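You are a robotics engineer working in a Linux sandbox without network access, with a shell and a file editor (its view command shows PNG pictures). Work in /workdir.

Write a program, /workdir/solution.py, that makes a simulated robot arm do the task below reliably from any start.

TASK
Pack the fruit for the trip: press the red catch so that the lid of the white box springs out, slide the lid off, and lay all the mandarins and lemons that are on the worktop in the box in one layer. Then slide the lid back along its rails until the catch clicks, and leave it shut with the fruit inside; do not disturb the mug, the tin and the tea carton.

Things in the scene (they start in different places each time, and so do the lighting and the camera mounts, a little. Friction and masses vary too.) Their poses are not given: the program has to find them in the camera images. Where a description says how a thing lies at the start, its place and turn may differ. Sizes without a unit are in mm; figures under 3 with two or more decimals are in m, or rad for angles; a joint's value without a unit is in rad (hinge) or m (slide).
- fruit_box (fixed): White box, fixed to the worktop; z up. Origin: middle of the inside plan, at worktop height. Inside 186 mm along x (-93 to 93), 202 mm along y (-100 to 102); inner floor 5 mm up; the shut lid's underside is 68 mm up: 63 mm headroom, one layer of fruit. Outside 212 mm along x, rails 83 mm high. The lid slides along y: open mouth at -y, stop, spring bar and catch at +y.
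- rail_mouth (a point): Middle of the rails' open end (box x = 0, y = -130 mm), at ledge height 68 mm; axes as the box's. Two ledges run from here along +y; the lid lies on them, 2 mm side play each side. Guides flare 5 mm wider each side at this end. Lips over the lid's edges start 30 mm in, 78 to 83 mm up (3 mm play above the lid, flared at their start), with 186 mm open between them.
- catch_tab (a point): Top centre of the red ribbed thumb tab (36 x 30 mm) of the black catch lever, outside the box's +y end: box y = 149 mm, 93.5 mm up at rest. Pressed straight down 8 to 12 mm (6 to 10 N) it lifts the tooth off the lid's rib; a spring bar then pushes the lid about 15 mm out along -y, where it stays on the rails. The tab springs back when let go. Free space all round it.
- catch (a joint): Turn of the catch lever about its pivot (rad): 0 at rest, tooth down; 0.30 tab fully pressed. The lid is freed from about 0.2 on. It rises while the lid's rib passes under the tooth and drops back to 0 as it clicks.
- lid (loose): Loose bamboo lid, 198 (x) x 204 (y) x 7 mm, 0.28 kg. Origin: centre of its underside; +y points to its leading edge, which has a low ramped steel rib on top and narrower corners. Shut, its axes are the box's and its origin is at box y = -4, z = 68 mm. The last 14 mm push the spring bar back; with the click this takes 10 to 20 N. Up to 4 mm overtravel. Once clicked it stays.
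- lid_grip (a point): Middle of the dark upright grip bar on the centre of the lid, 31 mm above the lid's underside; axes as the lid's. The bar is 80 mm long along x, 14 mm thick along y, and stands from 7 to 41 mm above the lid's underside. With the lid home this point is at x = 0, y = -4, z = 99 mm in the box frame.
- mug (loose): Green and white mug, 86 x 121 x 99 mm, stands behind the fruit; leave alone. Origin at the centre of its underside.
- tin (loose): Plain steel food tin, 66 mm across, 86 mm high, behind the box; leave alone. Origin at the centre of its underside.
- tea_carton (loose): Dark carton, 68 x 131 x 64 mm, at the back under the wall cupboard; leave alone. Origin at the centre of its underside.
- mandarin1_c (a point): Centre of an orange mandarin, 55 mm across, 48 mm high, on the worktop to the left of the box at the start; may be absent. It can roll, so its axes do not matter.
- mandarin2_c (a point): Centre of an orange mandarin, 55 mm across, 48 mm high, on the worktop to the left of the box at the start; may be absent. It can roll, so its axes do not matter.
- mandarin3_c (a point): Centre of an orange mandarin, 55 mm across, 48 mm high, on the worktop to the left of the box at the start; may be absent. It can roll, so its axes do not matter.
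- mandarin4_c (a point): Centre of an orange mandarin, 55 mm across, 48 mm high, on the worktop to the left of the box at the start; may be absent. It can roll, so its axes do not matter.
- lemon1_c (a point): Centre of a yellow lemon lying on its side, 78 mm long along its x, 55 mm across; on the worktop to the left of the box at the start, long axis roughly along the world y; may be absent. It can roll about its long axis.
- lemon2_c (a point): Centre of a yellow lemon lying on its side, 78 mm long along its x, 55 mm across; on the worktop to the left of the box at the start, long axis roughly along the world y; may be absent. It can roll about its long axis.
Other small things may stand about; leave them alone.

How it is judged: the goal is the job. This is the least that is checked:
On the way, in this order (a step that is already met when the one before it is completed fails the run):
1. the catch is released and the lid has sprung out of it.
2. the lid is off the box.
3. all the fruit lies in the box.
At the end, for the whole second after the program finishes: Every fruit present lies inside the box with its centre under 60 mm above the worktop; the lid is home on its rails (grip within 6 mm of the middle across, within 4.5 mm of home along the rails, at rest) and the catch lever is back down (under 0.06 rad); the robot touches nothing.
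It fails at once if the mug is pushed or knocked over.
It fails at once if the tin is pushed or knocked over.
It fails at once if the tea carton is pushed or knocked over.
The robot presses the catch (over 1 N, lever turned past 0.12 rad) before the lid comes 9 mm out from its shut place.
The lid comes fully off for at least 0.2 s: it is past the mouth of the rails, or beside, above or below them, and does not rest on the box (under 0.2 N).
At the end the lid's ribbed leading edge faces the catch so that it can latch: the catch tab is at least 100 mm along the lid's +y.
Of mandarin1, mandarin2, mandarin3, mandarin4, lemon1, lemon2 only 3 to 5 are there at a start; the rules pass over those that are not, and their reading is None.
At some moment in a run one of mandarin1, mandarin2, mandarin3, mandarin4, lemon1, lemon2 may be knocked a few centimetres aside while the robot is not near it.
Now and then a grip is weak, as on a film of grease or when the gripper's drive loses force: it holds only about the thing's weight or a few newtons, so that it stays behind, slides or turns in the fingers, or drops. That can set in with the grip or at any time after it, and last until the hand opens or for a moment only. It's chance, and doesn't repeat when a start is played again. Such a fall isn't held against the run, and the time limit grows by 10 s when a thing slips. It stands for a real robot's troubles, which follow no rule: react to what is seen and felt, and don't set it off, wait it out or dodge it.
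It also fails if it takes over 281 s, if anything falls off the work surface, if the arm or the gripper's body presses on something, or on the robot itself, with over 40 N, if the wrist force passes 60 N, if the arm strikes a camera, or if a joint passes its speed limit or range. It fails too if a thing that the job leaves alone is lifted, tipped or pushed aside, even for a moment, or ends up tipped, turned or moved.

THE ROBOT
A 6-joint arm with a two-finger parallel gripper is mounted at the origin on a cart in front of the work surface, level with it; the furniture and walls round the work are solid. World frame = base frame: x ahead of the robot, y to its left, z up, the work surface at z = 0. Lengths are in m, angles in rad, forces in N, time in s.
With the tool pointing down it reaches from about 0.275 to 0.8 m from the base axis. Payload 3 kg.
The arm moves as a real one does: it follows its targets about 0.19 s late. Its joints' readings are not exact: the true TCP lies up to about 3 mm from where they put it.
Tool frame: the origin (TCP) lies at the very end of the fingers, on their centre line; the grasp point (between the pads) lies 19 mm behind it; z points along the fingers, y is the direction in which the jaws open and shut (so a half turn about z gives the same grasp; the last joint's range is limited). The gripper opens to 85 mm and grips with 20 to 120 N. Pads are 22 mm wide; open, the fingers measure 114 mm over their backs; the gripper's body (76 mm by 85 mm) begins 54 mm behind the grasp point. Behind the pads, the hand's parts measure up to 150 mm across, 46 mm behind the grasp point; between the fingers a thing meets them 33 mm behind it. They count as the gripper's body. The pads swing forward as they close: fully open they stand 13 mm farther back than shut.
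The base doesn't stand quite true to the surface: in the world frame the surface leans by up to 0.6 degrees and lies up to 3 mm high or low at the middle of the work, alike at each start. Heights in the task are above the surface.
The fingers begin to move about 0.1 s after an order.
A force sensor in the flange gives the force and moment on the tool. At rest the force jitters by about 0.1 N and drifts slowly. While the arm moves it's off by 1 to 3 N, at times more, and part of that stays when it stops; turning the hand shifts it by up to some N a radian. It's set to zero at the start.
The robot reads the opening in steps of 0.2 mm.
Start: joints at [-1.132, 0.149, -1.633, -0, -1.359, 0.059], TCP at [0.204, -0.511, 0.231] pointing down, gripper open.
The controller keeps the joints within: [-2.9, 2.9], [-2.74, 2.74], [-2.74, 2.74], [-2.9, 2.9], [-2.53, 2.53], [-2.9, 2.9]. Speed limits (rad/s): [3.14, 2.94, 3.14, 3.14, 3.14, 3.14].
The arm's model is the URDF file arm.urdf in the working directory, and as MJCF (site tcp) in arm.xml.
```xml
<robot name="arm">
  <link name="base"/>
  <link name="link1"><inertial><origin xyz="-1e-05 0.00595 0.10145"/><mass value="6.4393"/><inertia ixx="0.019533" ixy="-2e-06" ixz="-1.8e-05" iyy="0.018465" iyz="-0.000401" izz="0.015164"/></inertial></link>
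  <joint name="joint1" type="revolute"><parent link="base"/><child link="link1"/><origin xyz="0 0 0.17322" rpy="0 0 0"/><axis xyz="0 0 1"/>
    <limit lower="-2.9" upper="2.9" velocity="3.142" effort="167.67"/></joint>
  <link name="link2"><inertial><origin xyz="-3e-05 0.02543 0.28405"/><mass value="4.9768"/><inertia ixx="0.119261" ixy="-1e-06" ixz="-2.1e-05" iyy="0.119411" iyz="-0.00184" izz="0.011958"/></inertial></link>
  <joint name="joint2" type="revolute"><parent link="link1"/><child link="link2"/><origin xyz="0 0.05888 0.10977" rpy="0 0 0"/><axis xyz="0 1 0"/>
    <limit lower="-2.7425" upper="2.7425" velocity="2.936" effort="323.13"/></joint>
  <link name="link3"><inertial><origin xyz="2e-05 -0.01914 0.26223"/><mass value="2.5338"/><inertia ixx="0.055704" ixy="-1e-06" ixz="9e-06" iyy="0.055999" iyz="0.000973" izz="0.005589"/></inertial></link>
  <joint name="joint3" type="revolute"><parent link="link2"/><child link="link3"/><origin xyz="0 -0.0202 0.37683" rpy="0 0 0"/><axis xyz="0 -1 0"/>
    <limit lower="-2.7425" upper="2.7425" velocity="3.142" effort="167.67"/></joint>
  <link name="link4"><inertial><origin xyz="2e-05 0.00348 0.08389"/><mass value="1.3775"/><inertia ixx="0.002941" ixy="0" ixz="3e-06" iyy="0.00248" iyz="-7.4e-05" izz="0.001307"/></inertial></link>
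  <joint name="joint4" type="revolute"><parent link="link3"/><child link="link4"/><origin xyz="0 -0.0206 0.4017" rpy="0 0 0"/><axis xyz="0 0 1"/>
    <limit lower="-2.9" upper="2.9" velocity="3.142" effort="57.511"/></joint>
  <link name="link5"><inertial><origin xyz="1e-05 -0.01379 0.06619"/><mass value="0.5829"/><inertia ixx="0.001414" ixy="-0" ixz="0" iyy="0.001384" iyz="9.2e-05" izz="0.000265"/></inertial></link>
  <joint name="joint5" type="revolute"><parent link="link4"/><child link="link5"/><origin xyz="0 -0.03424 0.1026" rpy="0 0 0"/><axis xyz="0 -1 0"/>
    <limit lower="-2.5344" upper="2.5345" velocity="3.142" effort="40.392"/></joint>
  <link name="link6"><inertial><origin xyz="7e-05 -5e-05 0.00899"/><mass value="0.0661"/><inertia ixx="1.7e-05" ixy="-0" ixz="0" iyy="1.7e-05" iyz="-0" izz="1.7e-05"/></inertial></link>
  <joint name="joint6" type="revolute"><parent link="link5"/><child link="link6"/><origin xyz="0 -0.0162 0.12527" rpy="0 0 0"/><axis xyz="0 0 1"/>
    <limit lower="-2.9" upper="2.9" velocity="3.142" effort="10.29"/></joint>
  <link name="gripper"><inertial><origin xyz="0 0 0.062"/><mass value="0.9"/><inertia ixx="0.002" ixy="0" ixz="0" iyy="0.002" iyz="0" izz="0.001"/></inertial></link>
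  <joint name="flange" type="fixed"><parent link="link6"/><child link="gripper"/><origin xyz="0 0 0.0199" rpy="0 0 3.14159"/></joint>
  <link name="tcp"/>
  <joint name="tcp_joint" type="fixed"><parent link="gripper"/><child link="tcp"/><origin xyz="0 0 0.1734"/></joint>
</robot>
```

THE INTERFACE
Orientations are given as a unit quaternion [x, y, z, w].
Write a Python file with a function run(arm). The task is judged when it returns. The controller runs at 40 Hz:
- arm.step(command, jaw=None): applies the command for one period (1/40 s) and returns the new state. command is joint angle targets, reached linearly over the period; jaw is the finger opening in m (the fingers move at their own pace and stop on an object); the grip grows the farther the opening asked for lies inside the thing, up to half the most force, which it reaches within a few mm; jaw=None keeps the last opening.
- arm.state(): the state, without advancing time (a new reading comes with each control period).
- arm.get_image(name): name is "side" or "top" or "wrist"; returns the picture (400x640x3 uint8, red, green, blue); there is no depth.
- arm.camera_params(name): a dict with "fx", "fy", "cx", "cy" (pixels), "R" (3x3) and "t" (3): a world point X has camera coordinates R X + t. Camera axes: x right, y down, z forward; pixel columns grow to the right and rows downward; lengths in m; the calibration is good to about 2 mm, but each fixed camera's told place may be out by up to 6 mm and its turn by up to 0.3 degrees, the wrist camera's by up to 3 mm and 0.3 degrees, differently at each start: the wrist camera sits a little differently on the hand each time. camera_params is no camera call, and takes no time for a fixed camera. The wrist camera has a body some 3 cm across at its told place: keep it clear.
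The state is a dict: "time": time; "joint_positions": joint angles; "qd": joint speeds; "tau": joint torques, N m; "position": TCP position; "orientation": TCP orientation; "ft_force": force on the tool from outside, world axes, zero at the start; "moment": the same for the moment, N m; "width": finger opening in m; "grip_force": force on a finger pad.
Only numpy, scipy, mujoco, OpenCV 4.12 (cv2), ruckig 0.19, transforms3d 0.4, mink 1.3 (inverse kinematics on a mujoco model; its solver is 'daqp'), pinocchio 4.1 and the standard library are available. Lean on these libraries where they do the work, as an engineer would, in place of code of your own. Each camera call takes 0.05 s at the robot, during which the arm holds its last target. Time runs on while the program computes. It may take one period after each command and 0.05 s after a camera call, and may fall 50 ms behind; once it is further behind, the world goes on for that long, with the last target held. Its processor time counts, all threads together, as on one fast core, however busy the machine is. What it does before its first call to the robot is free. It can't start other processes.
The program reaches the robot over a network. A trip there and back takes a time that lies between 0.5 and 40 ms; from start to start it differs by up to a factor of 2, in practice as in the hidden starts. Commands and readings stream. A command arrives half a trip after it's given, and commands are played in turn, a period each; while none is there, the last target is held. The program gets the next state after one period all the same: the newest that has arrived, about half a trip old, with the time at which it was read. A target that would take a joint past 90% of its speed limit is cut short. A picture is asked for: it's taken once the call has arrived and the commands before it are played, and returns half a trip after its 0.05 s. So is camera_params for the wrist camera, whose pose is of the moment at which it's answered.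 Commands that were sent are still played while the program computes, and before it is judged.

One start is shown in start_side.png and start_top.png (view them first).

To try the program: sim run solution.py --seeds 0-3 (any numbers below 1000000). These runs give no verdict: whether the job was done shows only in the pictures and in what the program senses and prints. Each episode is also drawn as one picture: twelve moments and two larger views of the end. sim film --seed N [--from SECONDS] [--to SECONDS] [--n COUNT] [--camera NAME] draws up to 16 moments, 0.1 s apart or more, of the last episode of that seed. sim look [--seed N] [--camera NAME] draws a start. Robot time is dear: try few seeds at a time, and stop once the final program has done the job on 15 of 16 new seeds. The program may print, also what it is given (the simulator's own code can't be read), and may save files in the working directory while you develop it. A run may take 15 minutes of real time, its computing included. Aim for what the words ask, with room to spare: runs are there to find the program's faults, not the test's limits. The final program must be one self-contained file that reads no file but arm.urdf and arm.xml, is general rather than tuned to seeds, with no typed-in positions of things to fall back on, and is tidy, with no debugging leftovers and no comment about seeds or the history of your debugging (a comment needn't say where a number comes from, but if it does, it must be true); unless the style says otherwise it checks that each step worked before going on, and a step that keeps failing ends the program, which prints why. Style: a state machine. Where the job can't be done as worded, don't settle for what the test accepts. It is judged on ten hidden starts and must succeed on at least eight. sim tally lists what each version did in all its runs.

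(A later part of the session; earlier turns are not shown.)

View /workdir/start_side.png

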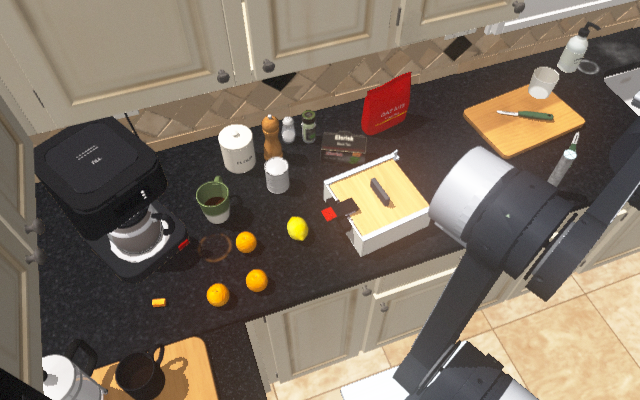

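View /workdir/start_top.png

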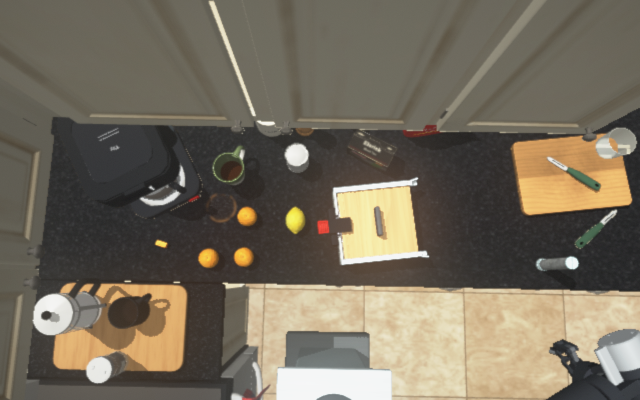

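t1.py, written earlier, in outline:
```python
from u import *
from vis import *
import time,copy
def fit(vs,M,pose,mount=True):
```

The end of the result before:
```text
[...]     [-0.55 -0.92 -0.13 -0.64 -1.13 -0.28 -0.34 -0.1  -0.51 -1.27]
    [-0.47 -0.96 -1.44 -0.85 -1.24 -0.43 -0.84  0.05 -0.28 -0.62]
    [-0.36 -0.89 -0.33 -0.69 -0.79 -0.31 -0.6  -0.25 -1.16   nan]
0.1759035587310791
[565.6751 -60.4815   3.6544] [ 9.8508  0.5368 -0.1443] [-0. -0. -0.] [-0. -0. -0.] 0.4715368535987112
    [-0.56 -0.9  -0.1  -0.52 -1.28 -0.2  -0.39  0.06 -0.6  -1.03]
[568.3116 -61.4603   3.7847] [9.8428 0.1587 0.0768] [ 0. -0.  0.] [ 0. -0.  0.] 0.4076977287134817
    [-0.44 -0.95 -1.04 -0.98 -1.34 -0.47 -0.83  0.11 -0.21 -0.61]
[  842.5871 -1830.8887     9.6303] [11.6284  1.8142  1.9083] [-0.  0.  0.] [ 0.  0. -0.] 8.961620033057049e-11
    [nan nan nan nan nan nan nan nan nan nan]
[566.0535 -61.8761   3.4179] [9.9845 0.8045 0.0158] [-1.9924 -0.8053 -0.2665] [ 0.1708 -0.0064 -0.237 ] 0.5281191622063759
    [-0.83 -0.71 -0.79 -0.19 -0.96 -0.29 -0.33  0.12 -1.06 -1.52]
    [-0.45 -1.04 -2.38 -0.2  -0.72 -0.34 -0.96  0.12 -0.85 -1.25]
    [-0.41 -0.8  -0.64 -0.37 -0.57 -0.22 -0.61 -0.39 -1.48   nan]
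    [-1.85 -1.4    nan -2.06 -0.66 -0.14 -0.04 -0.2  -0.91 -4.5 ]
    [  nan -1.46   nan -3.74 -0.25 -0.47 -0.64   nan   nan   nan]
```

```bash
cd /workdir; cat > t2.py <<'E'
from t1 import *
V=[View(*S[k][2:4]) for k in (3,6,7,8,12,14,15)]
E=[]
for s in (-1,1):
    E+=[edge('white',(s*106,-90),(s*106,100),(83,83),(s,0),3),edge('white',(s*93,-90),(s*93,70),(78,83),(-s,0),3),
        edge('white',(s*96,110),(s*103,110),(83,83),(0,1),2),
        edge('red',(s*18,139),(s*18,159),(91,93),(s,0),2),edge('red',(-13,149+s*15),(13,149+s*15),(91,93),(0,s),2)]
M=outline(*E); gid=np.concatenate([[g]*len(e) for g,e in zip([0,1,2,3,4,0,1,2,3,5],E)])
for usek in (0,1):
  x=np.r_[.5663,-.062,.0038,.172,0.007,0,np.zeros(6),0,np.zeros(6),0]
  class W(View):
    def project(s,p,T):
        X=apply(s.T@T,p);u=X[...,:2]/X[...,2:];return u*(1+s.k*np.sum(u*u,-1,keepdims=True))*s.focal*(1+s.f)+s.centre
  def cor(v,x):
    w=copy.copy(v);w.__class__=W; w.T=matrix(x[6:12])@v.T;w.k=x[12]*usek;w.f=x[-1]*usek; return w
  for reach in (6,4,3,3,2):
    MM_=(M[0],M[1]+M[3]*x[13+gid][:,None],M[2]+M[3]*x[13+gid][:,None],M[3]);x0=x.copy()
    m=[match(cor(v,x),MM_,matrix(x[:6]),reach) for v in V]
    f=lambda x:np.concatenate([np.sum((cor(v,x).project(a[0]+(M[3]*(x-x0)[13+gid][:,None])[a[3]],matrix(x[:6]))-a[1])*a[2],1) for v,a in zip(V,m)]+[x[6:12]/([.002]*3+[.003]*3)*.5,x[13:19]*100,[(x[17]-x[18])*1e4]])
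    r=least_squares(f,x,loss='soft_l1',f_scale=.3,x_scale=.001,max_nfev=25);x=r.x
  print(x[:3]*1000,np.degrees(x[3:6]),x[6:9]*1000,np.degrees(x[9:12]),'k',x[12],'f',x[-1],x[13:19]*1000,np.median(abs(r.fun)))
E
python3 t2.py | tail -4
```

```text
over [  83.3816   10.0376 -142.0858] [-0.2572 -0.2552  1.555 ]
around [  83.3783   10.0368 -142.0757] [-0.2572 -0.2552  1.555 ]
[566.6218 -62.1518   3.2235] [10.0128  0.2076  0.0365] [-1.7071 -0.6926 -0.1851] [ 0.2504 -0.0719 -0.2257] k 72.25693757730602 f 0.0 [ 0.0154 -0.6708 -0.0421 -0.6133 -0.8777 -0.8778] 0.2935536161388037
[566.467  -62.0354   5.0169] [9.9926 0.3446 0.1417] [-1.7994 -0.4336 -0.1018] [ 0.2299 -0.0532 -0.0663] k -0.004330624983206674 f -0.006324691032722672 [ 0.081  -0.7712  0.054  -0.5906 -0.8676 -0.8676] 0.2922421833087815
```

```bash
cd /workdir; cat > solution.py <<'E'
"""Pack the fruit: release the catch, slide the lid off, fill the box, slide the lid home.

The job is a state machine (class Packer).  Once the box is found, all places are given in
the box's frame.  A pose is (x, y, z, yaw, pitch, roll).  The hand's frame lies at the TCP,
with z towards the wrist, x towards the wrist camera and y along the jaws, so that a hand
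pose without any turn points straight down.
"""
import itertools
from collections import Counter, deque
from dataclasses import dataclass
from enum import Enum, auto

import cv2
import mink
import mujoco
import numpy as np
import ruckig
from scipy import ndimage
from scipy.optimize import least_squares
from scipy.spatial import cKDTree
from scipy.spatial.transform import Rotation

cv2.setNumThreads(1)

MM = 1e-3
PERIOD = 1 / 40
X, Y, Z, YAW, PITCH, ROLL = range(6)

# The box and its lid.
FLOOR_Z = 0.005
LEDGE_Z = 0.068
MOUTH_Y = -0.130
TAB = np.array([0, 0.149, 0.0935])
TAB_STROKE = 0.0105
LID_HALF = np.array([0.099, 0.102])
LID_HOME_Y = -0.004
LID_OUT_Y = MOUTH_Y - LID_HALF[Y] - 0.022
# Solid parts of the box: x from, x to, y from, y to, top.
BOX_PARTS = MM * np.array([
    [-106, -93, -135, 110, 83], [93, 106, -135, 110, 83],    # rails
    [-106, 106, -106, -100, 68], [-106, 106, 102, 110, 83],  # end walls
    [-42, 42, 82, 102, 77],                                  # spring bar
    [-20, 20, 68, 165, 98],                                  # catch lever and tab
    [-45, 45, 100, 135, 95],                                 # pivot and spring housing
])
BYSTANDER_HEIGHT = 0.100

# Speeds, m/s.  The arm is stiff and answers late, so a contact has to be met slowly.
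TRAVEL, NEAR, SLIDE, CAREFUL, TOUCH = 0.30, 0.08, 0.05, 0.014, 0.006
# Heights of the TCP.
CARRY_Z = 0.130
LOOK_Z = 0.215
BAR_GRIP_Z = 0.014      # above the lid's underside
FRUIT_DEPTH = 0.015     # below the centre of a held fruit
# Finger openings, and how far inside a thing the opening is ordered.
OPEN, BAR_OPEN, FRUIT_OPEN, FRUIT_RELEASE = 0.085, 0.040, 0.069, 0.063
BAR_SQUEEZE, FRUIT_SQUEEZE = 0.010, 0.003


class StepFailed(Exception):
    """A step did not do what it should."""


# ---------------------------------------------------------------------------- geometry

def pose(x=0.0, y=0.0, z=0.0, yaw=0.0, pitch=0.0, roll=0.0):
    return np.array([x, y, z, yaw, pitch, roll], float)


def matrix(p):
    T = np.eye(4)
    T[:3, :3] = Rotation.from_euler("ZYX", p[3:]).as_matrix()
    T[:3, 3] = p[:3]
    return T


def pose_of(T):
    return np.r_[T[:3, 3], Rotation.from_matrix(T[:3, :3]).as_euler("ZYX")]


def apply(T, points):
    return np.asarray(points) @ T[:3, :3].T + T[:3, 3]


def at_height(p, z):
    return np.r_[p[:2], z, p[3:]]


def wrap(angle, period):
    return (angle + period / 2) % period - period / 2


# ------------------------------------------------------------------------------ vision

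class View:
    """A picture and its camera; T takes the working frame to the camera's."""

    def __init__(self, image, params, T):
        self.focal = np.array([params["fx"], params["fy"]])
        self.centre = np.array([params["cx"], params["cy"]])
        self.size = np.array(image.shape[1::-1])
        self.T = T
        self.hue, self.sat, self.val = cv2.split(cv2.cvtColor(image, cv2.COLOR_RGB2HSV))
        r, g, b = cv2.split(image.astype(np.float32))
        self.channels = {"white": b, "wood": r - b, "red": r - g}

    def pixels(self, camera_points):
        return camera_points[..., :2] / camera_points[..., 2:] * self.focal + self.centre

    def project(self, points):
        return self.pixels(apply(self.T, points))

    def rays(self, pixels):
        """The camera's place and the directions through the pixels."""
        flat = (np.asarray(pixels, float) - self.centre) / self.focal
        R = self.T[:3, :3]
        return -self.T[:3, 3] @ R, np.insert(flat, 2, 1.0, axis=-1) @ R

    def on_plane(self, pixels, z):
        eye, d = self.rays(pixels)
        return eye + d * (z - eye[Z]) / d[..., 2:]

    def colour(self, hues, min_sat, min_val):
        in_range = (self.hue.astype(int) - hues[0]) % 180 <= hues[1] - hues[0]
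        return in_range & (self.sat > min_sat) & (self.val > min_val)

    def blobs(self, mask, z):
        """Outlines of the mask's patches, laid on the plane at height z."""
        contours, _ = cv2.findContours(mask.astype(np.uint8), cv2.RETR_EXTERNAL,
                                       cv2.CHAIN_APPROX_NONE)
        return [self.on_plane(c[:, 0], z)[:, :2].astype(np.float32)
                for c in contours if len(c) > 15]


def opened(mask, size):
    disc = cv2.getStructuringElement(cv2.MORPH_ELLIPSE, (size, size))
    return cv2.morphologyEx(mask.astype(np.uint8), cv2.MORPH_OPEN, disc)


def outline(*faces):
    """Sample upright faces (channel, end, end, heights, outward normal), given in mm."""
    samples = []
    for channel, a, b, (low, high), normal in faces:
        count = max(4, int(np.linalg.norm(np.subtract(b, a)) / 5))
        samples += [(channel, MM * np.r_[p, low], MM * np.r_[p, high], np.r_[normal, 0])
                    for p in np.linspace(a, b, count)]
    return np.array(samples, [("channel", "U5"), ("low", float, 3), ("high", float, 3),
                              ("normal", float, 3)])


BOX_OUTLINE = outline(*(face for s in (-1, 1) for face in (
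    ("white", (106 * s, -90), (106 * s, 100), (83, 83), (s, 0)),
    ("white", (93.7 * s, -90), (93.7 * s, 70), (78, 83), (-s, 0)),
    ("white", (96 * s, 110), (103 * s, 110), (83, 83), (0, 1)),
    ("red", (17.4 * s, 139), (17.4 * s, 159), (91, 93), (s, 0)),
    ("red", (-13, 149 + 14.2 * s), (13, 149 + 14.2 * s), (91, 93), (0, s)))))
LID_OUTLINE = outline(*(face for s in (-1, 1) for face in (
    ("wood", (99 * s, -95), (99 * s, 75), (0.5, 6.5), (s, 0)),
    ("wood", (3 * s, -102), (88 * s, -102), (0.5, 6.5), (0, -1)),
    ("wood", (28 * s, 102), (82 * s, 102), (0.5, 6.5), (0, 1)))))


def match_edges(view, model, T, reach):
    """Look up to `reach` pixels across a model's silhouette for the edges in the picture.

    T takes the model to the camera.  Returns model points, their pixels and edge normals.
    """
    def project(points):
        return view.pixels(apply(T, points))

    low, high = project(model["low"]), project(model["high"])
    along = project(model["high"] + np.cross([0, 0, MM], model["normal"])) - high
    outward = project(model["high"] + MM * model["normal"]) - high
    normal = along[:, ::-1] * [1, -1] / np.linalg.norm(along, axis=1, keepdims=True)
    normal *= np.sign(np.sum(normal * outward, 1, keepdims=True))
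    face_seen = np.sum((low - high) * normal, 1, keepdims=True) > 0
    points = np.where(face_seen, model["low"], model["high"])
    pixels = np.where(face_seen, low, high)

    steps = np.arange(-reach - 2, reach + 2.1, 0.5)
    grid = (pixels[:, None] + steps[:, None] * normal[:, None]).astype(np.float32)
    profile = np.zeros(grid.shape[:2], np.float32)
    for name in set(model["channel"]):
        rows = model["channel"] == name
        profile[rows] = cv2.remap(view.channels[name], grid[rows], None, cv2.INTER_LINEAR)
    fall = -ndimage.gaussian_filter1d(profile, 1.5, axis=1, order=1)
    best = fall[:, 3:-3].argmax(1) + 3
    before, peak, after = (fall[np.arange(len(best)), best + k] for k in (-1, 0, 1))
    offset = steps[best] + 0.25 * (after - before) / np.maximum(2 * peak - before - after, 1e-6)
    found = (peak > 4) & (peak >= np.maximum(before, after))
    found &= np.all((grid > 0) & (grid < view.size - 1), axis=(1, 2))
    return points[found], (pixels + offset[:, None] * normal)[found], normal[found]


def fit_outline(views, model, start, free=range(6), reaches=(12, 6, 3)):
    """Fit a model's pose (unknowns 0-5) and the camera's mounting error (6-11) to edges.

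    Returns both, and the share of the model's samples that lie on an edge.
    """
    free = list(free)
    unknowns = np.r_[start, np.zeros(6)]

    def errors(values, matches):
        unknowns[free] = values
        body, mount = matrix(unknowns[:6]), matrix(unknowns[6:])
        misses = [np.sum((view.pixels(apply(mount @ view.T @ body, points)) - pixels) * normal, 1)
                  for view, (points, pixels, normal) in zip(views, matches)]
        return np.concatenate([unknowns[6:9] / 0.004, unknowns[9:] / 0.004, *misses])

    for reach in reaches:
        body, mount = matrix(unknowns[:6]), matrix(unknowns[6:])
        matches = [match_edges(view, model, mount @ view.T @ body, reach) for view in views]
        if sum(len(m[0]) for m in matches) < 15:
            return np.array(start), np.zeros(6), 0.0
        fit = least_squares(errors, unknowns[free], args=(matches,), loss="soft_l1",
                            f_scale=0.5, x_scale="jac", max_nfev=15)
        unknowns[free] = fit.x
    return unknowns[:6], unknowns[6:], np.sum(abs(fit.fun[6:]) < 1.5) / (len(model) * len(views))


def wooden_squares(view, z):
    """Centre and yaw (up to a quarter turn) of each wooden patch of about the lid's size."""
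    squares = []
    for blob in view.blobs(opened(view.colour((12, 34), 50, 100), 3), z):
        centre, sides, angle = cv2.minAreaRect(blob)
        if 0.16 < min(sides) and max(sides) < 0.24:
            squares.append((np.array(centre), np.radians(angle)))
    return squares


def find_box(view):
    """Rough pose of the shut box: a wooden square with the red tab beside it."""
    tabs = [blob.mean(0) for blob in view.blobs(view.colour((-8, 6), 120, 120), TAB[Z])
            if 5e-4 < cv2.contourArea(blob) < 2e-3]
    for (centre, angle), tab in itertools.product(wooden_squares(view, LEDGE_Z + 0.007), tabs):
        dx, dy = tab - centre
        if abs(np.hypot(dx, dy) - (TAB[Y] - LID_HOME_Y)) < 0.02:
            yaw = np.arctan2(-dx, dy)
            lid = pose(*centre, yaw=yaw + wrap(angle - yaw, np.pi / 2))
            return pose_of(matrix(lid) @ matrix(pose(y=-LID_HOME_Y)))
    raise StepFailed("the box is not in the top picture")


def fit_lid(view, start, free=range(6), reaches=(12, 6, 3)):
    """The lid's pose near `start`, and the share of its outline that agrees."""
    places = apply(matrix(start), LID_OUTLINE["high"])
    under_lips = ((LID_OUTLINE["normal"][:, X] != 0) & (places[:, Y] > MOUTH_Y)
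                  & (places[:, Z] > LEDGE_Z - 0.005))
    lid, _, share = fit_outline([view], LID_OUTLINE[~under_lips], start, free, reaches)
    return lid, share


def find_lid(view, expected):
    """The pose of the loose lid: on the rails, on the worktop, or leaning between them."""
    lid, share = fit_lid(view, expected)
    if share < 0.8:
        fits = [(lid, share)]
        for z, roll in ((0, 0), (0.02, 0.2), (0.036, 0.35), (0.055, 0.15), (LEDGE_Z, 0)):
            for centre, angle in wooden_squares(view, z + 0.007):
                start = pose(*centre, z, yaw=wrap(angle, np.pi / 2), roll=roll)
                fits.append(fit_lid(view, start, reaches=(24, 12, 6, 3)))
        lid, share = max(fits, key=lambda fit: fit[1])
    if share < 0.55:
        raise StepFailed("the lid is not in the wrist picture")
    for z in (0, LEDGE_Z):
        level, level_share = fit_lid(view, pose(*lid[:2], z, lid[YAW]), [X, Y, YAW], (4, 3))
        if abs(lid[Z] - z) < 0.006 and level_share > share - 0.1:
            return level
    return lid


def find_bystanders(view):
    """Points on the outlines of the mug, the tin and the like, seen from above."""
    green = view.colour((36, 85), 45, 45)
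    pale = (view.sat < 50) & (view.val > 110)
    mask = cv2.morphologyEx((green | pale).astype(np.uint8), cv2.MORPH_CLOSE, np.ones((3, 3)))
    labels, count = ndimage.label(opened(mask, 3))
    large = np.bincount(labels.ravel(), minlength=count + 1) > 60
    large[0] = False
    pixels = np.argwhere(large[labels])[:, ::-1]
    points = view.on_plane(pixels, BYSTANDER_HEIGHT)[:, :2]
    beside_box = (abs(points[:, X]) > 0.125) | (abs(points[:, Y]) > 0.15)
    return points[beside_box & (np.linalg.norm(points, axis=1) < 0.65)]


def find_parking(view):
    """The pose nearest to the rails' mouth at which the lid lies on bare, dark worktop."""
    bare = np.median(view.val[view.val < 90])
    taken = (cv2.medianBlur(view.val, 3) > bare + 45).astype(np.float32)
    footprint = np.stack(np.meshgrid(np.arange(-0.12, 0.121, 0.004),
                                     np.arange(-0.125, 0.07, 0.004), 0), -1)[:, :, 0]

    def cost(place):
        pixels = view.project(footprint + place[:3]).astype(np.float32)
        blocked = cv2.remap(taken, pixels, None, cv2.INTER_NEAREST).sum()
        return 0.005 * blocked + np.hypot(place[X], place[Y] - LID_OUT_Y)

    return min((pose(x, LID_OUT_Y - dy) for x in np.arange(-0.12, 0.121, 0.01)
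                for dy in (0, 0.02, 0.04)), key=cost)


@dataclass(eq=False)
class Fruit:
    lemon: bool
    centre: np.ndarray
    yaw: float = 0.0

    @property
    def radii(self):
        return MM * np.array([37, 27.5, 27.5] if self.lemon else [27.5, 27.5, 24])

    @property
    def half_core(self):
        """Seen from above, a fruit fits within its radius of a line of twice this length."""
        return 0.0115 if self.lemon else 0.0

    @property
    def over_box(self):
        return abs(self.centre[X]) < 0.093 and abs(self.centre[Y]) < 0.101

    @property
    def resting_z(self):
        return self.radii[Z] + FLOOR_Z * self.over_box

    @property
    def packed(self):
        return self.over_box and self.centre[Z] < self.resting_z + 0.005


def fit_fruit(view, rim, guess, free_height):
    """Fit a fruit's spheroid to rim pixels.  Returns it and how many of the pixels agree."""
    eye, directions = view.rays(rim)

    def errors(p):
        c, s = np.cos(p[3]), np.sin(p[3])
        to_sphere = np.array([[c, -s, 0], [s, c, 0], [0, 0, 1]]) / guess.radii
        d, o = directions @ to_sphere, (eye - p[:3]) @ to_sphere
        passing = np.sqrt(np.maximum(o @ o - (d @ o) ** 2 / np.sum(d * d, 1), 1e-9))
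        height = (p[Z] - guess.centre[Z]) * (10 if free_height else 1e5)
        return np.r_[height, 0.01 * (p[3] - guess.yaw), (passing - 1) * guess.radii[Y] / MM]

    fit = least_squares(errors, np.r_[guess.centre, guess.yaw], loss="cauchy", f_scale=1.5,
                        x_scale="jac", max_nfev=20)
    return Fruit(guess.lemon, fit.x[:3], wrap(fit.x[3], np.pi)), np.sum(abs(fit.fun[2:]) < 3)


def find_fruit(view, close):
    """All mandarins and lemons in a view.  A close view also tells if one lies on others."""
    mask = opened(view.colour((8, 35), 150 if close else 110, 95), 7 if close else 5)
    depth = cv2.distanceTransform(np.pad(mask, 1), cv2.DIST_L2, 5)[1:-1, 1:-1].copy()
    depth[depth < cv2.dilate(depth, np.ones((5, 5)))] = 0
    angles = np.linspace(0, 2 * np.pi, 48, endpoint=False)
    spokes = np.c_[np.cos(angles), np.sin(angles)]
    fruit = []
    while True:
        _, radius, _, peak = cv2.minMaxLoc(depth)
        if radius < 6:
            return fruit
        cv2.circle(depth, peak, int(1.2 * radius), 0, -1)
        centre = view.on_plane(peak, 0.027)
        expected = 0.0275 * view.focal[0] / apply(view.T, centre)[Z]
        if not 0.65 < radius / expected < 1.5 or np.linalg.norm(centre) > 0.7:
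            continue
        steps = np.arange(0, 1.9 * max(radius, expected), 0.5)
        grid = (peak + steps[:, None] * spokes[:, None]).astype(np.float32)
        inside = cv2.remap(mask * 255, grid, None, cv2.INTER_LINEAR) > 127
        rim = grid[np.arange(len(grid)), inside.argmin(1)][~inside.all(1)]
        if len(rim) < len(spokes) / 2:
            continue
        hues = cv2.remap(view.hue, grid[:, steps < 0.8 * radius], None, cv2.INTER_NEAREST)
        guess = Fruit(bool(np.median(hues) > 24), centre)
        guess.centre = view.on_plane(peak, guess.resting_z)
        guesses = [Fruit(guess.lemon, guess.centre, yaw)
                   for yaw in ((-1, 0, 1) if guess.lemon else (0,))]
        best, agree = max((fit_fruit(view, rim, g, False) for g in guesses), key=lambda f: f[1])
        if close:
            raised, raised_agree = fit_fruit(view, rim, best, True)
            if raised.over_box and 0.02 < raised.centre[Z] - raised.resting_z < 0.09:
                best, agree = raised, raised_agree
        distinct = all(np.linalg.norm(f.centre - best.centre) > 0.04 for f in fruit)
        if agree > 0.55 * len(spokes) and distinct:
            fruit.append(best)


# ---------------------------------------------------------------------------- planning

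def hand_points(opening):
    """Points on the outside of the fingers, their links, the body and the camera."""
    half = opening / 2 / MM
    tip = 57.2 - np.sqrt(57.5 ** 2 - (half - 5.7) ** 2)     # the pads swing back as they open
    profile = [(half, tip, 11), (half + 10, tip, 11), (half + 14.5, tip + 12, 11),
               (half + 17, tip + 28, 12), (half + 25, tip + 38, 14),
               (half + 32.5, tip + 47, 14), (68, 95, 18), (42.5, 73, 38), (15, 73, 38)]
    points = [(k * depth, s * side, height) for side, height, depth in profile
              for s in (-1, 1) for k in (-1, 0, 1)]
    camera = itertools.product((66, 102), (-28, 8), (124, 160))
    return MM * np.array([*points, *camera])


def column_gap(plan_gap, above):
    """Distance to an upright column, from the distance in plan and the height over its top."""
    outside = np.hypot(np.maximum(plan_gap, 0), np.maximum(above, 0))
    return outside + np.minimum(np.maximum(plan_gap, above), 0)


def box_gap(points):
    """Least distance to the box for each set of points."""
    x, y, z = np.moveaxis(points, -1, 0)
    gaps = [column_gap(np.maximum(np.maximum(x0 - x, x - x1), np.maximum(y0 - y, y - y1)), z - top)
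            for x0, x1, y0, y1, top in BOX_PARTS]
    return np.min(gaps, axis=(0, -1))


def fruit_gap(points, fruit):
    """Least distance to any fruit for each set of points, as they come down from above."""
    gap = np.ones(points.shape[:-2])
    for f in fruit:
        local = (points - f.centre) @ matrix(pose(yaw=f.yaw))[:3, :3]
        local[..., X] = np.maximum(abs(local[..., X]) - f.half_core, 0)
        local[..., Z] = np.maximum(local[..., Z], 0)
        gap = np.minimum(gap, np.linalg.norm(local, axis=-1).min(-1) - f.radii[Y])
    return gap


def shortfall(gap, wanted, scale):
    return (np.maximum(wanted - gap, 0) / scale) ** 2


class Planner:
    """Chooses hand poses that keep clear of the box, other fruit and everything else."""

    def __init__(self, frame, bystanders):
        self.frame = frame
        self.bystanders = cKDTree(bystanders)

    def bystander_gap(self, points):
        plan_gap = self.bystanders.query(points[..., :2], distance_upper_bound=0.1)[0]
        return column_gap(np.minimum(plan_gap, 0.1), points[..., Z] - BYSTANDER_HEIGHT).min(-1)

    def kitchen_cost(self, points, wrists):
        """Limits of the cell: the wall cupboards, and the coffee maker's corner at the left."""
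        world = apply(self.frame, points)
        corner = np.maximum(0.73 - world[..., :2] @ [0.86, 0.5], 0.39 - world[..., Y]).min(-1)
        cupboard = 0.67 - apply(self.frame, wrists)[:, X]
        return shortfall(corner, 0.02, 0.01) + shortfall(cupboard, 0.06, 0.02)

    @staticmethod
    def hands_around(centres, turns, opening):
        """Hand poses, points on the hand and wrist places, for fruit centres and hand turns."""
        R = Rotation.from_euler("ZYX", turns).as_matrix()
        tcp = centres - FRUIT_DEPTH * R[:, :, Z]
        points = tcp[:, None] + hand_points(opening) @ R.transpose(0, 2, 1)
        return np.c_[tcp, turns], points, tcp + 0.32 * R[:, :, Z]

    def grasp(self, target, others):
        """The best hand pose for taking a fruit and its cost, infinite if there is none."""
        if target.lemon:
            yaws = [target.yaw + k * np.pi + d for k in (-1, 0, 1) for d in (-0.15, 0, 0.15)]
        else:
            yaws = np.arange(-1.65, 1.7, 0.15)
        turns = np.array(list(itertools.product(
            [yaw for yaw in yaws if abs(yaw) < 1.8],
            (0.4, 0.2, 0, -0.15, -0.3, -0.45), (-0.2, 0, 0.2))))
        hands, points, wrists = self.hands_around(target.centre, turns, FRUIT_OPEN)
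        box, bystander = box_gap(points), self.bystander_gap(points)
        cost = (abs(turns) @ [0.25, 1.0, 2.0] + self.kitchen_cost(points, wrists)
                + shortfall(box, 0.008, 0.004) + shortfall(bystander, 0.028, 0.008)
                + shortfall(fruit_gap(points, others), 0.008, 0.006))
        if target.lemon:
            cost += 4 * abs(wrap(turns[:, 0] - target.yaw, np.pi))
        cost[(box < 0) | (bystander < 0.006)] = np.inf
        return hands[cost.argmin()], cost.min()

    def place(self, held, packed):
        """The best hand pose for laying a fruit in the box, and its cost.

        The box is filled from the mouth end and from the sides, which keeps the free room
        in one piece.  A lemon lies along the hand's x.
        """
        spots = np.array(list(itertools.product(
            np.arange(-0.06, 0.0601, 0.002), np.arange(-0.06, 0.0701, 0.004),
            (0, -0.4, 0.4, -0.8, 0.8, -np.pi / 2, np.pi / 2))))
        x, y, yaw = spots.T
        centres = np.c_[x, y, np.full(len(x), FLOOR_Z + held.radii[Z])]
        axis = held.half_core * np.c_[np.cos(yaw), np.sin(yaw), 0 * yaw]
        core = np.stack([centres - axis, centres, centres + axis], 1)
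        wall, beside = box_gap(core) - held.radii[Y], fruit_gap(core, packed) - held.radii[Y]
        spot_cost = (25 * y - 15 * abs(x) + 0.8 * abs(yaw)
                     + shortfall(wall, 0.006, 0.003) + shortfall(beside, 0.005, 0.005))
        roomy = np.flatnonzero((wall > 0.003) & (beside > -0.003))
        if not len(roomy):
            return None, np.inf
        roomy = roomy[np.argsort(spot_cost[roomy])]
        roomy = np.r_[roomy[:300], roomy[300::max(1, len(roomy) // 500)]]

        tilts = np.array(list(itertools.product((-0.15, 0, 0.15), (-0.2, 0, 0.2))))
        spot = np.repeat(roomy, len(tilts))
        turns = np.c_[yaw[spot], np.tile(tilts, (len(roomy), 1))]
        hands, points, wrists = self.hands_around(centres[spot], turns, FRUIT_RELEASE)
        box, fruit = box_gap(points), fruit_gap(points, packed)
        cost = (spot_cost[spot] + abs(turns) @ [0, 1.0, 0.6] + self.kitchen_cost(points, wrists)
                + shortfall(box, 0.007, 0.003) + shortfall(fruit, 0.005, 0.004))
        cost[(box < 0.002) | (fruit < -0.005)] = np.inf
        return hands[cost.argmin()], cost.min()

    def detour(self, start, end):
        """Waypoints that keep a carried fruit from passing over the mug or the tin."""
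        def cost(shift):
            via = (start + end) / 2 + pose(x=shift)
            path = np.r_[np.linspace(start, via, 12), np.linspace(via, end, 12)][:, :2]
            return shortfall(self.bystanders.query(path)[0], 0.03, 0.03).sum() + 5 * abs(shift)

        shift = min(0.03 * np.arange(-4, 5), key=cost)
        return [(start + end) / 2 + pose(x=shift)] if shift else []


# ------------------------------------------------------------------------------- robot

class Robot:
    """Straight, force-guarded hand moves and camera views, both in a working frame."""

    HAND_TO_TOOL = np.diag([1.0, -1.0, -1.0, 1.0])
    LAG_STEPS = 9

    def __init__(self, arm):
        self.ik = mink.Configuration(mujoco.MjModel.from_xml_path("arm.xml"))
        self.ik_task = mink.FrameTask("tcp", "site", position_cost=1.0, orientation_cost=0.3)
        self.arm = arm
        self.state = arm.state()
        self.ik.update(np.array(self.state["joint_positions"]))
        tool = self.ik.get_transform_frame_to_world("tcp", "site").as_matrix()
        self.frame = np.eye(4)
        self.pose = pose_of(tool @ self.HAND_TO_TOOL)
        self.corrections = {"top": np.eye(4), "wrist": np.eye(4)}
        self.jaw = OPEN
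        self.squeeze = None
        self.forces = deque([self.state["ft_force"]], maxlen=3)

    @property
    def width(self):
        return self.state["width"]

    @property
    def force(self):
        return np.mean(self.forces, 0) @ self.frame[:3, :3]

    def shift_frame(self, origin):
        """Move the working frame to a pose given in the present one."""
        self.frame = self.frame @ matrix(origin)
        self.pose = pose_of(np.linalg.inv(matrix(origin)) @ matrix(self.pose))

    def look(self, camera):
        image, params = self.arm.get_image(camera), self.arm.camera_params(camera)
        T = np.eye(4)
        T[:3, :3], T[:3, 3] = params["R"], params["t"]
        return View(image, params, self.corrections[camera] @ T @ self.frame)

    def step(self, target):
        self.pose = np.array(target)
        self.ik_task.set_target(
            mink.SE3.from_matrix(self.frame @ matrix(self.pose) @ self.HAND_TO_TOOL))
        for _ in range(2):
            speeds = mink.solve_ik(self.ik, [self.ik_task], PERIOD, "daqp", damping=1e-6)
            self.ik.integrate_inplace(speeds, PERIOD)
        if self.squeeze:
            self.jaw = float(np.clip(self.width - self.squeeze, 0, self.jaw))
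        self.state = self.arm.step(self.ik.q.copy(), self.jaw)
        self.forces.append(self.state["ft_force"])

    def wait(self, seconds=0.4):
        """Hold the target; by default for as long as the arm needs to come to rest."""
        for _ in range(round(seconds / PERIOD)):
            self.step(self.pose)

    def path(self, target, speed):
        order = ruckig.InputParameter(6)
        order.current_position = [0.0] * 6
        order.target_position = np.round(target - self.pose, 6).tolist()
        order.max_velocity = [speed] * 3 + [min(1.3, 6 * speed)] * 3
        order.max_acceleration = [0.8] * 3 + [3.0] * 3
        order.max_jerk = [5.0] * 3 + [18.0] * 3
        order.synchronization = ruckig.Synchronization.Phase
        trajectory = ruckig.Trajectory(6)
        ruckig.Ruckig(6).calculate(order, trajectory)
        times = np.append(np.arange(PERIOD, trajectory.duration, PERIOD), trajectory.duration)
        return [self.pose + trajectory.at_time(t)[0] for t in times]

    def probe(self, target, speed, limit, check=None, yielding=False):
        """Move straight to a pose; return True if a force over `limit` ended the move.

        After such a contact the hand goes back by what the arm was lagging behind.  `check`
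        is called each period.  A yielding hand gives way to forces along x and z.
        """
        zero = self.force
        given = np.zeros(6)
        trail = deque([self.pose], maxlen=self.LAG_STEPS)
        for waypoint in self.path(target, speed):
            self.step(waypoint + given)
            force = self.force - zero
            if np.linalg.norm(force) > limit:
                for earlier in np.linspace(self.pose, trail[0], 4)[1:]:
                    self.step(earlier)
                self.wait()
                return True
            if check:
                check()
            if yielding:
                given[:3] += 0.25 * MM * PERIOD * (force - np.clip(force, -4, 4)) * [1, 0, 1]
            trail.append(self.pose)
        return False

    def move(self, target, speed=TRAVEL, limit=25, **options):
        if self.probe(target, speed, limit, **options):
            raise StepFailed("the hand met something on its way")

    def rise(self, z, speed=TRAVEL, **options):
        if self.pose[Z] < z - MM:
            self.move(at_height(self.pose, z), speed, limit=40, **options)

    def travel(self, target):
        """Go to a pose above the things on the worktop and come to rest."""
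        self.rise(CARRY_Z)
        self.move(target)
        self.wait()

    def set_jaw(self, opening):
        self.squeeze, self.jaw = None, opening

    def wait_for_fingers(self):
        self.wait(0.25)
        for _ in range(20):
            before = self.width
            self.wait(0.1)
            if abs(self.width - before) < 0.3 * MM:
                return

    def grip(self, squeeze):
        """Close gently until the pads touch, then keep the order `squeeze` inside the thing."""
        while self.state["grip_force"] < 3 and self.jaw > max(0, self.width - 0.012):
            self.set_jaw(max(0, self.jaw - 0.03 * PERIOD))
            self.step(self.pose)
        self.jaw, self.squeeze = max(0, self.width), squeeze
        self.wait_for_fingers()

    def release(self, opening):
        self.set_jaw(opening)
        self.wait_for_fingers()


# ----------------------------------------------------------------------- state machine

class State(Enum):
    SURVEY = auto()
    MEASURE_BOX = auto()
    PRESS_CATCH = auto()
    GRASP_LID = auto()
    DRAW_LID = auto()
    PARK_LID = auto()
    TAKE_STOCK = auto()
    PICK_FRUIT = auto()
    PLACE_FRUIT = auto()
    ENTER_RAILS = auto()
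    PUSH_HOME = auto()
    CHECK_SHUT = auto()
    DONE = auto()


class Packer:
    """Each state is a method that checks its own work and returns the next state."""

    # For each state: where to go on when it fails, and how many failures end the job.
    ON_FAILURE = {
        State.SURVEY: (State.SURVEY, 3),
        State.MEASURE_BOX: (State.MEASURE_BOX, 3),
        State.PRESS_CATCH: (State.PRESS_CATCH, 3),
        State.GRASP_LID: (State.GRASP_LID, 5),
        State.DRAW_LID: (State.GRASP_LID, 5),
        State.PARK_LID: (State.GRASP_LID, 5),
        State.TAKE_STOCK: (State.TAKE_STOCK, 3),
        State.PICK_FRUIT: (State.TAKE_STOCK, 8),
        State.PLACE_FRUIT: (State.TAKE_STOCK, 8),
        State.ENTER_RAILS: (State.GRASP_LID, 5),
        State.PUSH_HOME: (State.GRASP_LID, 5),
        State.CHECK_SHUT: (State.GRASP_LID, 4),
    }

    def __init__(self, arm):
        self.robot = Robot(arm)
        self.failures = Counter()
        self.overview = None        # top view before the arm hides anything
        self.planner = None
        self.parking = None
        self.lid = pose(0, LID_HOME_Y, LEDGE_Z)
        self.lid_shut_y = LID_HOME_Y
        self.lid_in_hand = None     # the lid's matrix in the hand's frame while it is held
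        self.fruit_count = 0
        self.fruit = []
        self.target = None
        self.filled = False

    def run(self):
        state = State.SURVEY
        while state is not State.DONE:
            try:
                state = getattr(self, state.name.lower())()
            except StepFailed as reason:
                self.report(f"{state.name} failed: {reason}")
                self.failures[state] += 1
                retry, allowed = self.ON_FAILURE[state]
                self.free_hand()
                if self.failures[state] >= allowed:
                    self.report(f"giving up: {state.name} failed {allowed} times")
                    return
                state = retry
        self.report(f"done: {self.fruit_count} fruit packed and the lid latched")

    def report(self, text):
        print(f"[{self.robot.state['time']:5.1f} s] {text}")

    def free_hand(self):
        """After a failure: lower whatever is still held until it rests, let go and rise."""
        robot = self.robot
        robot.wait()
        if robot.squeeze:
            holds_lid = self.lid_in_hand is not None
            if robot.width > (0.008 if holds_lid else 0.04):
                robot.probe(at_height(robot.pose, 0.010), CAREFUL, 5)
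            if holds_lid:
                self.lid, self.lid_in_hand = self.held_lid(), None
            robot.release(BAR_OPEN if holds_lid else max(FRUIT_RELEASE, robot.width + 0.006))
        robot.probe(at_height(robot.pose, max(robot.pose[Z], CARRY_Z)), NEAR, 40)

    # Finding and opening the box

    def survey(self):
        view = self.robot.look("top")
        box = find_box(view)
        self.robot.shift_frame(box)
        view.T = view.T @ matrix(box)
        self.overview = view
        return State.MEASURE_BOX

    def measure_box(self):
        """Views with the hand turned three ways give the box and the wrist camera's error."""
        robot = self.robot
        robot.rise(LOOK_Z + 0.03)
        views = []
        for station in (pose(0, 0.02, LOOK_Z, -1.4), pose(0, 0.01, LOOK_Z, 1.4),
                        pose(-0.03, 0.01, LOOK_Z)):
            robot.travel(station)
            views.append(robot.look("wrist"))
        box, _, _ = fit_outline(views, BOX_OUTLINE, pose(), [X, Y, YAW], (24, 12))
        box, mount, share = fit_outline(views, BOX_OUTLINE, box, range(12), (8, 4, 2))
        if share < 0.6:
            raise StepFailed("the box's outline does not fit the wrist pictures")
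        robot.shift_frame(box)
        top = self.overview
        robot.corrections["wrist"] = matrix(mount)
        robot.corrections["top"][:3, 3] = -top.T[:3, :2] @ box[:2]
        top.T = robot.corrections["top"] @ top.T @ matrix(box)

        self.planner = Planner(robot.frame, find_bystanders(top))
        self.parking = find_parking(top)
        self.fruit_count = len(find_fruit(top, close=False))
        self.lid_shut_y = self.locate_lid()[Y]
        return State.PRESS_CATCH

    def press_catch(self):
        robot = self.robot
        robot.set_jaw(0.0)
        robot.travel(pose(*TAB[:2], CARRY_Z))
        robot.move(pose(*TAB) + pose(z=0.006), NEAR)
        robot.wait_for_fingers()
        if not robot.probe(pose(*TAB) - pose(z=0.008), TOUCH, 2.2):
            raise StepFailed("the fingers did not meet the tab")
        stroke = TAB_STROKE + 0.002 * self.failures[State.PRESS_CATCH]
        robot.probe(at_height(robot.pose, min(robot.pose[Z], TAB[Z]) - stroke), TOUCH, 10)
        robot.wait(0.6)
        robot.rise(TAB[Z] + 0.005, SLIDE)
        self.lid = pose(0, self.lid_shut_y - 0.017, LEDGE_Z)
        if self.locate_lid()[Y] > self.lid_shut_y - 0.009:
            raise StepFailed("the lid did not spring out")
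        return State.GRASP_LID

    # Handling the lid

    def locate_lid(self):
        robot = self.robot
        robot.rise(CARRY_Z)
        robot.set_jaw(OPEN)
        robot.travel(pose(self.lid[X] - 0.025, self.lid[Y], LOOK_Z - (LEDGE_Z - self.lid[Z]) / 2))
        self.lid = find_lid(robot.look("wrist"), self.lid)
        if self.lid_on_rails():
            self.lid[X] = 0.0
        return self.lid

    def lid_on_rails(self):
        return (abs(self.lid[Z] - LEDGE_Z) < 0.003 and self.lid[Y] > MOUTH_Y
                and abs(self.lid[YAW]) < 0.06)

    def held_lid(self):
        return pose_of(matrix(self.robot.pose) @ self.lid_in_hand)

    def hand_for(self, lid):
        return pose_of(matrix(lid) @ np.linalg.inv(self.lid_in_hand))

    def feel_bar(self):
        if not 0.010 < self.robot.width < 0.018:
            raise StepFailed("the fingers do not hold the lid's bar")

    def see_lid_held(self):
        """Check in the wrist picture that the lid is where the hand should have it."""
        self.robot.wait()
        expected = self.held_lid()
        seen, share = fit_lid(self.robot.look("wrist"), expected)
        error = seen - expected
        if share < 0.35 or np.linalg.norm(error[:3]) > 0.004 or abs(error[3:]).max() > 0.03:
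            raise StepFailed("the lid has slipped in the fingers")

    def move_lid(self, lid, speed, limit=15, **options):
        self.robot.move(self.hand_for(lid), speed, limit, check=self.feel_bar, **options)

    def slide_lid(self, y, speed, limit=15):
        lid = self.held_lid()
        lid[Y] = y
        self.move_lid(lid, speed, limit, yielding=True)

    def let_go_of_lid(self):
        self.lid, self.lid_in_hand = self.held_lid(), None
        self.robot.release(BAR_OPEN)
        self.robot.rise(self.lid[Z] + 0.05, 2 * NEAR)

    def grasp_lid(self):
        robot = self.robot
        lid = self.locate_lid()
        if not self.filled and abs(lid[Z]) < 0.003:
            return State.TAKE_STOCK
        grasp = pose_of(matrix(lid) @ matrix(pose(z=BAR_GRIP_Z)))
        if self.lid_on_rails():
            grasp[YAW] = 0.0
        robot.set_jaw(BAR_OPEN)
        robot.move(pose_of(matrix(grasp) @ matrix(pose(z=0.04))))
        robot.move(grasp, SLIDE, 10)
        robot.grip(BAR_SQUEEZE)
        self.lid_in_hand = matrix(pose(z=-BAR_GRIP_Z))
        self.feel_bar()
        return State.PUSH_HOME if self.filled and self.lid_on_rails() else State.DRAW_LID

    def draw_lid(self):
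        """Bring the lid level about its higher end, and draw it clear of the rails."""
        lid = self.held_lid()
        ends = apply(matrix(lid), [[0, LID_HALF[Y], 0], [0, -LID_HALF[Y], 0]])
        self.move_lid(pose(*lid[:2], ends[:, Z].max() + MM, lid[YAW]), 2 * CAREFUL, yielding=True)
        clear_y = LID_OUT_Y - LID_HALF[X] * abs(np.sin(lid[YAW]))
        if lid[Y] > clear_y + 0.005:
            self.slide_lid(lid[Y] - 0.005, CAREFUL)
            self.slide_lid(clear_y, SLIDE)
        return State.ENTER_RAILS if self.filled else State.PARK_LID

    def park_lid(self):
        robot = self.robot
        self.move_lid(at_height(self.parking, self.held_lid()[Z]), NEAR)
        self.move_lid(at_height(self.parking, 0.028), NEAR)
        robot.wait()
        if not (robot.probe(self.hand_for(at_height(self.parking, 0.004)), CAREFUL, 5, self.feel_bar)
                or robot.probe(self.hand_for(at_height(self.parking, -0.006)), TOUCH, 4)):
            raise StepFailed("the lid did not meet the worktop")
        self.let_go_of_lid()
        if abs(self.locate_lid()[Z]) > 0.003:
            raise StepFailed("the lid does not lie flat on the worktop")
        return State.TAKE_STOCK

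    def enter_rails(self):
        """Lead the lid in between the flared guides, just above the ledges, and under the lips."""
        at_mouth = MOUTH_Y - LID_HALF[Y]
        self.move_lid(at_height(self.held_lid(), LEDGE_Z + 0.003), NEAR)
        self.move_lid(pose(0, at_mouth - 0.010, LEDGE_Z + 0.003), NEAR)
        self.see_lid_held()
        self.slide_lid(at_mouth + 0.008, CAREFUL, 10)
        self.move_lid(self.held_lid() + pose(y=0.012, z=-0.002), CAREFUL, 12, yielding=True)
        self.slide_lid(at_mouth + 0.055, CAREFUL)
        return State.PUSH_HOME

    def push_home(self):
        """Slide the lid up to the spring bar, then push it a little past the click."""
        robot = self.robot
        if self.held_lid()[Y] < self.lid_shut_y - 0.028:
            self.slide_lid(self.lid_shut_y - 0.028, SLIDE)
        robot.wait()
        for y, speed in ((-0.004, CAREFUL), (0.0025, TOUCH)):
            to_go = self.lid_shut_y + y - self.held_lid()[Y]
            if robot.probe(robot.pose + pose(y=to_go), speed, 24, self.feel_bar, yielding=True):
                break
        robot.wait()
        self.let_go_of_lid()
        return State.CHECK_SHUT

    def check_shut(self):
        """A lid that has not clicked is pushed out again by the spring bar."""
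        self.lid = pose(0, self.lid_shut_y, LEDGE_Z)
        lid = self.locate_lid()
        if not self.lid_on_rails() or abs(lid[Y] - self.lid_shut_y) > 0.002:
            raise StepFailed("the lid has not latched")
        return State.DONE

    # Handling the fruit

    def count_fruit(self):
        """Look into the box and over the worktop, and further afield if a fruit is missing."""
        robot = self.robot
        fruit = []
        for x, y in ((-0.03, 0), (-0.06, 0.22), (-0.08, 0.38), (0.03, 0), (-0.1, 0), (-0.03, -0.2)):
            robot.rise(CARRY_Z)
            robot.set_jaw(OPEN)
            robot.travel(pose(x, y, LOOK_Z))
            seen = find_fruit(robot.look("wrist"), close=True)
            near = [f for f in seen if np.linalg.norm(f.centre[:2] - (x, y)) < 0.22]
            afar = [f for f in find_fruit(robot.look("top"), close=False) if not f.over_box]
            for new in near + afar:
                if all(np.linalg.norm(new.centre - f.centre) > 0.035 for f in fruit):
                    fruit.append(new)
            if len(fruit) >= self.fruit_count:
                return fruit
        raise StepFailed(f"only {len(fruit)} of {self.fruit_count} fruit are to be seen")

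    def others(self, fruit):
        return [f for f in self.fruit if f is not fruit]

    def take_stock(self):
        """Choose the next fruit: mandarins first, as three of them fit across the box."""
        self.fruit = self.count_fruit()
        loose = [f for f in self.fruit if not f.packed]
        if not loose:
            self.filled = True
            return State.GRASP_LID
        costs = [self.planner.grasp(f, self.others(f))[1] + 10 * f.lemon - 20 * f.over_box
                 + 3 * f.centre[Y] for f in loose]
        if np.isinf(min(costs)):
            raise StepFailed("there is no room for the fingers round the remaining fruit")
        self.target = loose[np.argmin(costs)]
        return State.PICK_FRUIT

    def sight_target(self):
        """Find the chosen fruit again from close by and plan the grasp on what is seen."""
        seen = find_fruit(self.robot.look("wrist"), close=True)
        distances = [np.linalg.norm(f.centre - self.target.centre) for f in seen]
        if min(distances, default=np.inf) > 0.07:
            raise StepFailed("the fruit is no longer there")
        hidden = [old for old in self.others(self.target)
                  if old.packed or all(np.linalg.norm(old.centre - f.centre) > 0.04 for f in seen)]
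        self.target = seen[np.argmin(distances)]
        self.fruit = hidden + [f for f in seen if f is self.target or not f.over_box]
        return self.plan_grasp(), min(distances)

    def plan_grasp(self):
        grasp, cost = self.planner.grasp(self.target, self.others(self.target))
        if np.isinf(cost):
            raise StepFailed("there is no room for the fingers round the fruit")
        return grasp

    def feel_fruit(self):
        if not 0.042 < self.robot.width < 0.066:
            raise StepFailed("the fingers do not hold the fruit")

    def pick_fruit(self):
        robot = self.robot
        packed = [f for f in self.others(self.target) if f.packed]
        self.spot, cost = self.planner.place(self.target, packed)
        if np.isinf(cost):
            raise StepFailed("there is no room left in the box")
        grasp = self.plan_grasp()
        robot.set_jaw(FRUIT_OPEN)
        for sighting in range(5):
            robot.travel(at_height(grasp, CARRY_Z))
            grasp, moved = self.sight_target()
            if sighting and moved < 0.003:
                break
        else:
            raise StepFailed("the fruit does not lie still")
        robot.move(at_height(grasp, CARRY_Z))
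        robot.move(grasp + pose(z=0.05), 2 * NEAR, 12)
        robot.move(grasp, SLIDE, 8)
        robot.grip(FRUIT_SQUEEZE)
        self.feel_fruit()
        robot.rise(CARRY_Z, 2 * NEAR, check=self.feel_fruit)
        return State.PLACE_FRUIT

    def place_fruit(self):
        robot = self.robot
        above = at_height(self.spot, CARRY_Z)
        for waypoint in [*self.planner.detour(robot.pose, above), above]:
            robot.move(waypoint, check=self.feel_fruit)
        robot.wait(0.3)
        for height, speed, limit in ((0.045, NEAR, 7), (0.012, SLIDE, 7), (0.003, CAREFUL, 5),
                                     (-0.002, TOUCH, 3)):
            if robot.probe(self.spot + pose(z=height), speed, limit, self.feel_fruit):
                break
        robot.wait(0.2)
        if robot.pose[Z] > self.spot[Z] + 0.02:
            raise StepFailed("the fruit met something on its way into the box")
        robot.release(robot.width + 0.008)
        robot.rise(self.spot[Z] + 0.045, NEAR)
        return State.TAKE_STOCK


def run(arm):
    Packer(arm).run()
E
cat > dbg_tail.py <<'E'

# ---- debug harness (not part of the solution)
import pickle, traceback, os
def run(arm):
    np.set_printoptions(precision=1,suppress=True,linewidth=200)
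    f6=lambda p:str(np.r_[p[:3]*1000,np.degrees(p[3:])])
    G=globals(); shots=[]; log=[]; cur=['']; 
    ol=Robot.look; ov=View.__init__
    def vi(s,im,p,T):
        ov(s,im,p,T); shots.append((P.robot.state['time'],cur[0],cv2.imencode('.png',im)[1],p,T))
    def vi2(s,im,p,T):
        ov(s,im,p,T); shots.append((P.robot.state['time'],cur[0],im,p,T))
    View.__init__=vi2
    os_=Robot.step
    def st(s,t):
        os_(s,t); u=s.state; log.append(np.r_[u['time'],s.pose,u['ft_force']@s.frame[:3,:3],u['width'],u['grip_force'],s.jaw])
    Robot.step=st
    V=G.get('VERB',1)
    def wrapf(name,fmt):
        o=G[name]
        def w(*a,**k):
            r=o(*a,**k); print('     ',name,fmt(r)); return r
        G[name]=w
    fr=lambda r:' '.join(('L' if f.lemon else 'M')+'(%.0f %.0f %.0f'%tuple(f.centre*1000)+(' y%.0f)'%np.degrees(f.yaw) if f.lemon else ')') for f in r)
    if V>1:
        wrapf('fit_outline',lambda r:f6(r[0])+f6(r[1])+' %.2f'%r[2]); wrapf('find_fruit',fr)
    for S in State:
        if S is State.DONE: continue
        def mk(S):
            o=getattr(Packer,S.name.lower())
            def w(s):
                cur[0]=S.name;n=len(log);t0=s.robot.state['time']
                try: return o(s)
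                finally:
                    L=np.array(log[n:]) if len(log)>n else np.zeros((1,13)); d=L[:,7:10]-L[0,7:10]
                    x={'TAKE_STOCK':lambda:fr(s.fruit),'PICK_FRUIT':lambda:f6(s.robot.pose)+' w%.1f g%.0f'%(s.robot.width*1000,s.robot.state['grip_force']),'PLACE_FRUIT':lambda:f6(s.spot)+' zmin %.1f'%(L[:,3].min()*1000),
                       'MEASURE_BOX':lambda:f6(pose_of(s.robot.frame))+f6(pose_of(s.robot.corrections['wrist']))+' n=%d shut %.1f'%(s.fruit_count,s.lid_shut_y*1000)}.get(S.name,lambda:f6(s.lid if s.lid_in_hand is None else s.held_lid())+' g%.0f'%s.robot.state['grip_force'])()
                    print('%5.1f %-11s F%s %s'%(t0,S.name,abs(d).max(0),x))
            setattr(Packer,S.name.lower(),w)
        mk(S)
    P=Packer(arm)
    if 'inject' in G: inject(P)
    try: P.run()
    except Exception: traceback.print_exc(); print(traceback.format_exc())
    finally:
        tag='%d'%(shots[0][3]['fx']*1000%100000); print('tag',tag)
        pickle.dump((shots,np.array(log),P.robot.frame,P.overview.T),open(f'd/r{tag}.pkl','wb'))
E
cat > go.sh <<'E'
(cat solution.py; echo "VERB=${2:-1}"; [ -n "$3" ] && cat $3; cat dbg_tail.py) > dbg.py; sim run dbg.py --seeds $1
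E
cat > t3.py <<'E'
from solution import *
import pickle,time
np.set_printoptions(precision=4,suppress=True,linewidth=200)
S,L=pickle.load(open('d/p1.pkl','rb'))
def mk(k,F=np.eye(4),im=None):
    T=np.eye(4);T[:3,:3]=S[k][3]['R'];T[:3,3]=S[k][3]['t'];return View(S[k][2] if im is None else im,S[k][3],T@F)
b=find_box(mk(0));print(b);F=matrix(b)
views=[mk(k,F) for k in (3,6,7)]
box,_,s=fit_outline(views, BOX_OUTLINE, pose(), [X, Y, YAW], (24, 12));print(box,s)
box,m,s=fit_outline(views, BOX_OUTLINE, box, range(12), (8, 4, 2));print(box,m,s)
F=F@matrix(box)
for k in (3,14,15):
    v=mk(k,F);v.T=matrix(m)@v.T;e=pose(0,-.004 if k==3 else -.021,.068);print(fit_lid(v,e),find_lid(v,e))
for k in (0,5,3,6,8,11,12):
    v=mk(k,F);t=time.time();r=find_fruit(v,S[k][1]=='wrist');print(k,time.time()-t,[(f.lemon,f.centre,round(f.yaw,2)) for f in r])
out=[]
for i in range(1,19):
    im=cv2.imread(f'pics/look_{i}.png')[...,::-1].copy();b=find_box(mk(0,im=im));v=mk(0,matrix(b),im)
    fr=find_fruit(v,False);by=find_bystanders(v);pk=find_parking(v);P=Planner(matrix(b),by)
    print(i,b[[0,1,3]],[int(f.lemon) for f in fr],pk[:2],[np.round(np.r_[g[0][3:],g[1]],2).tolist() for g in (P.grasp(f,[o for o in fr if o is not f]) for f in fr)])
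    p=v.project(np.c_[by,0*by[:,0]+.1]).round().astype(int);im[p[:,1],p[:,0]]=(255,0,255);out.append(im[100:300,100:600,::-1])
cv2.imwrite('d/m.png',np.vstack([np.hstack(out[i:i+3]) for i in range(0,18,3)]))
for seq in ([0,0,0,1,1],[0,0,0,0,1],[0,0,1,1],[0,1,1]):
    pk=[]
    for l in seq:
        t=time.time();h,c=P.place(Fruit(l,None),pk);ce=apply(matrix(h),[0,0,FRUIT_DEPTH]);pk.append(Fruit(l,ce,h[3]));print(l,ce,h[3:],round(c,2),round(time.time()-t,2))
    print()
E
python3 t3.py
```

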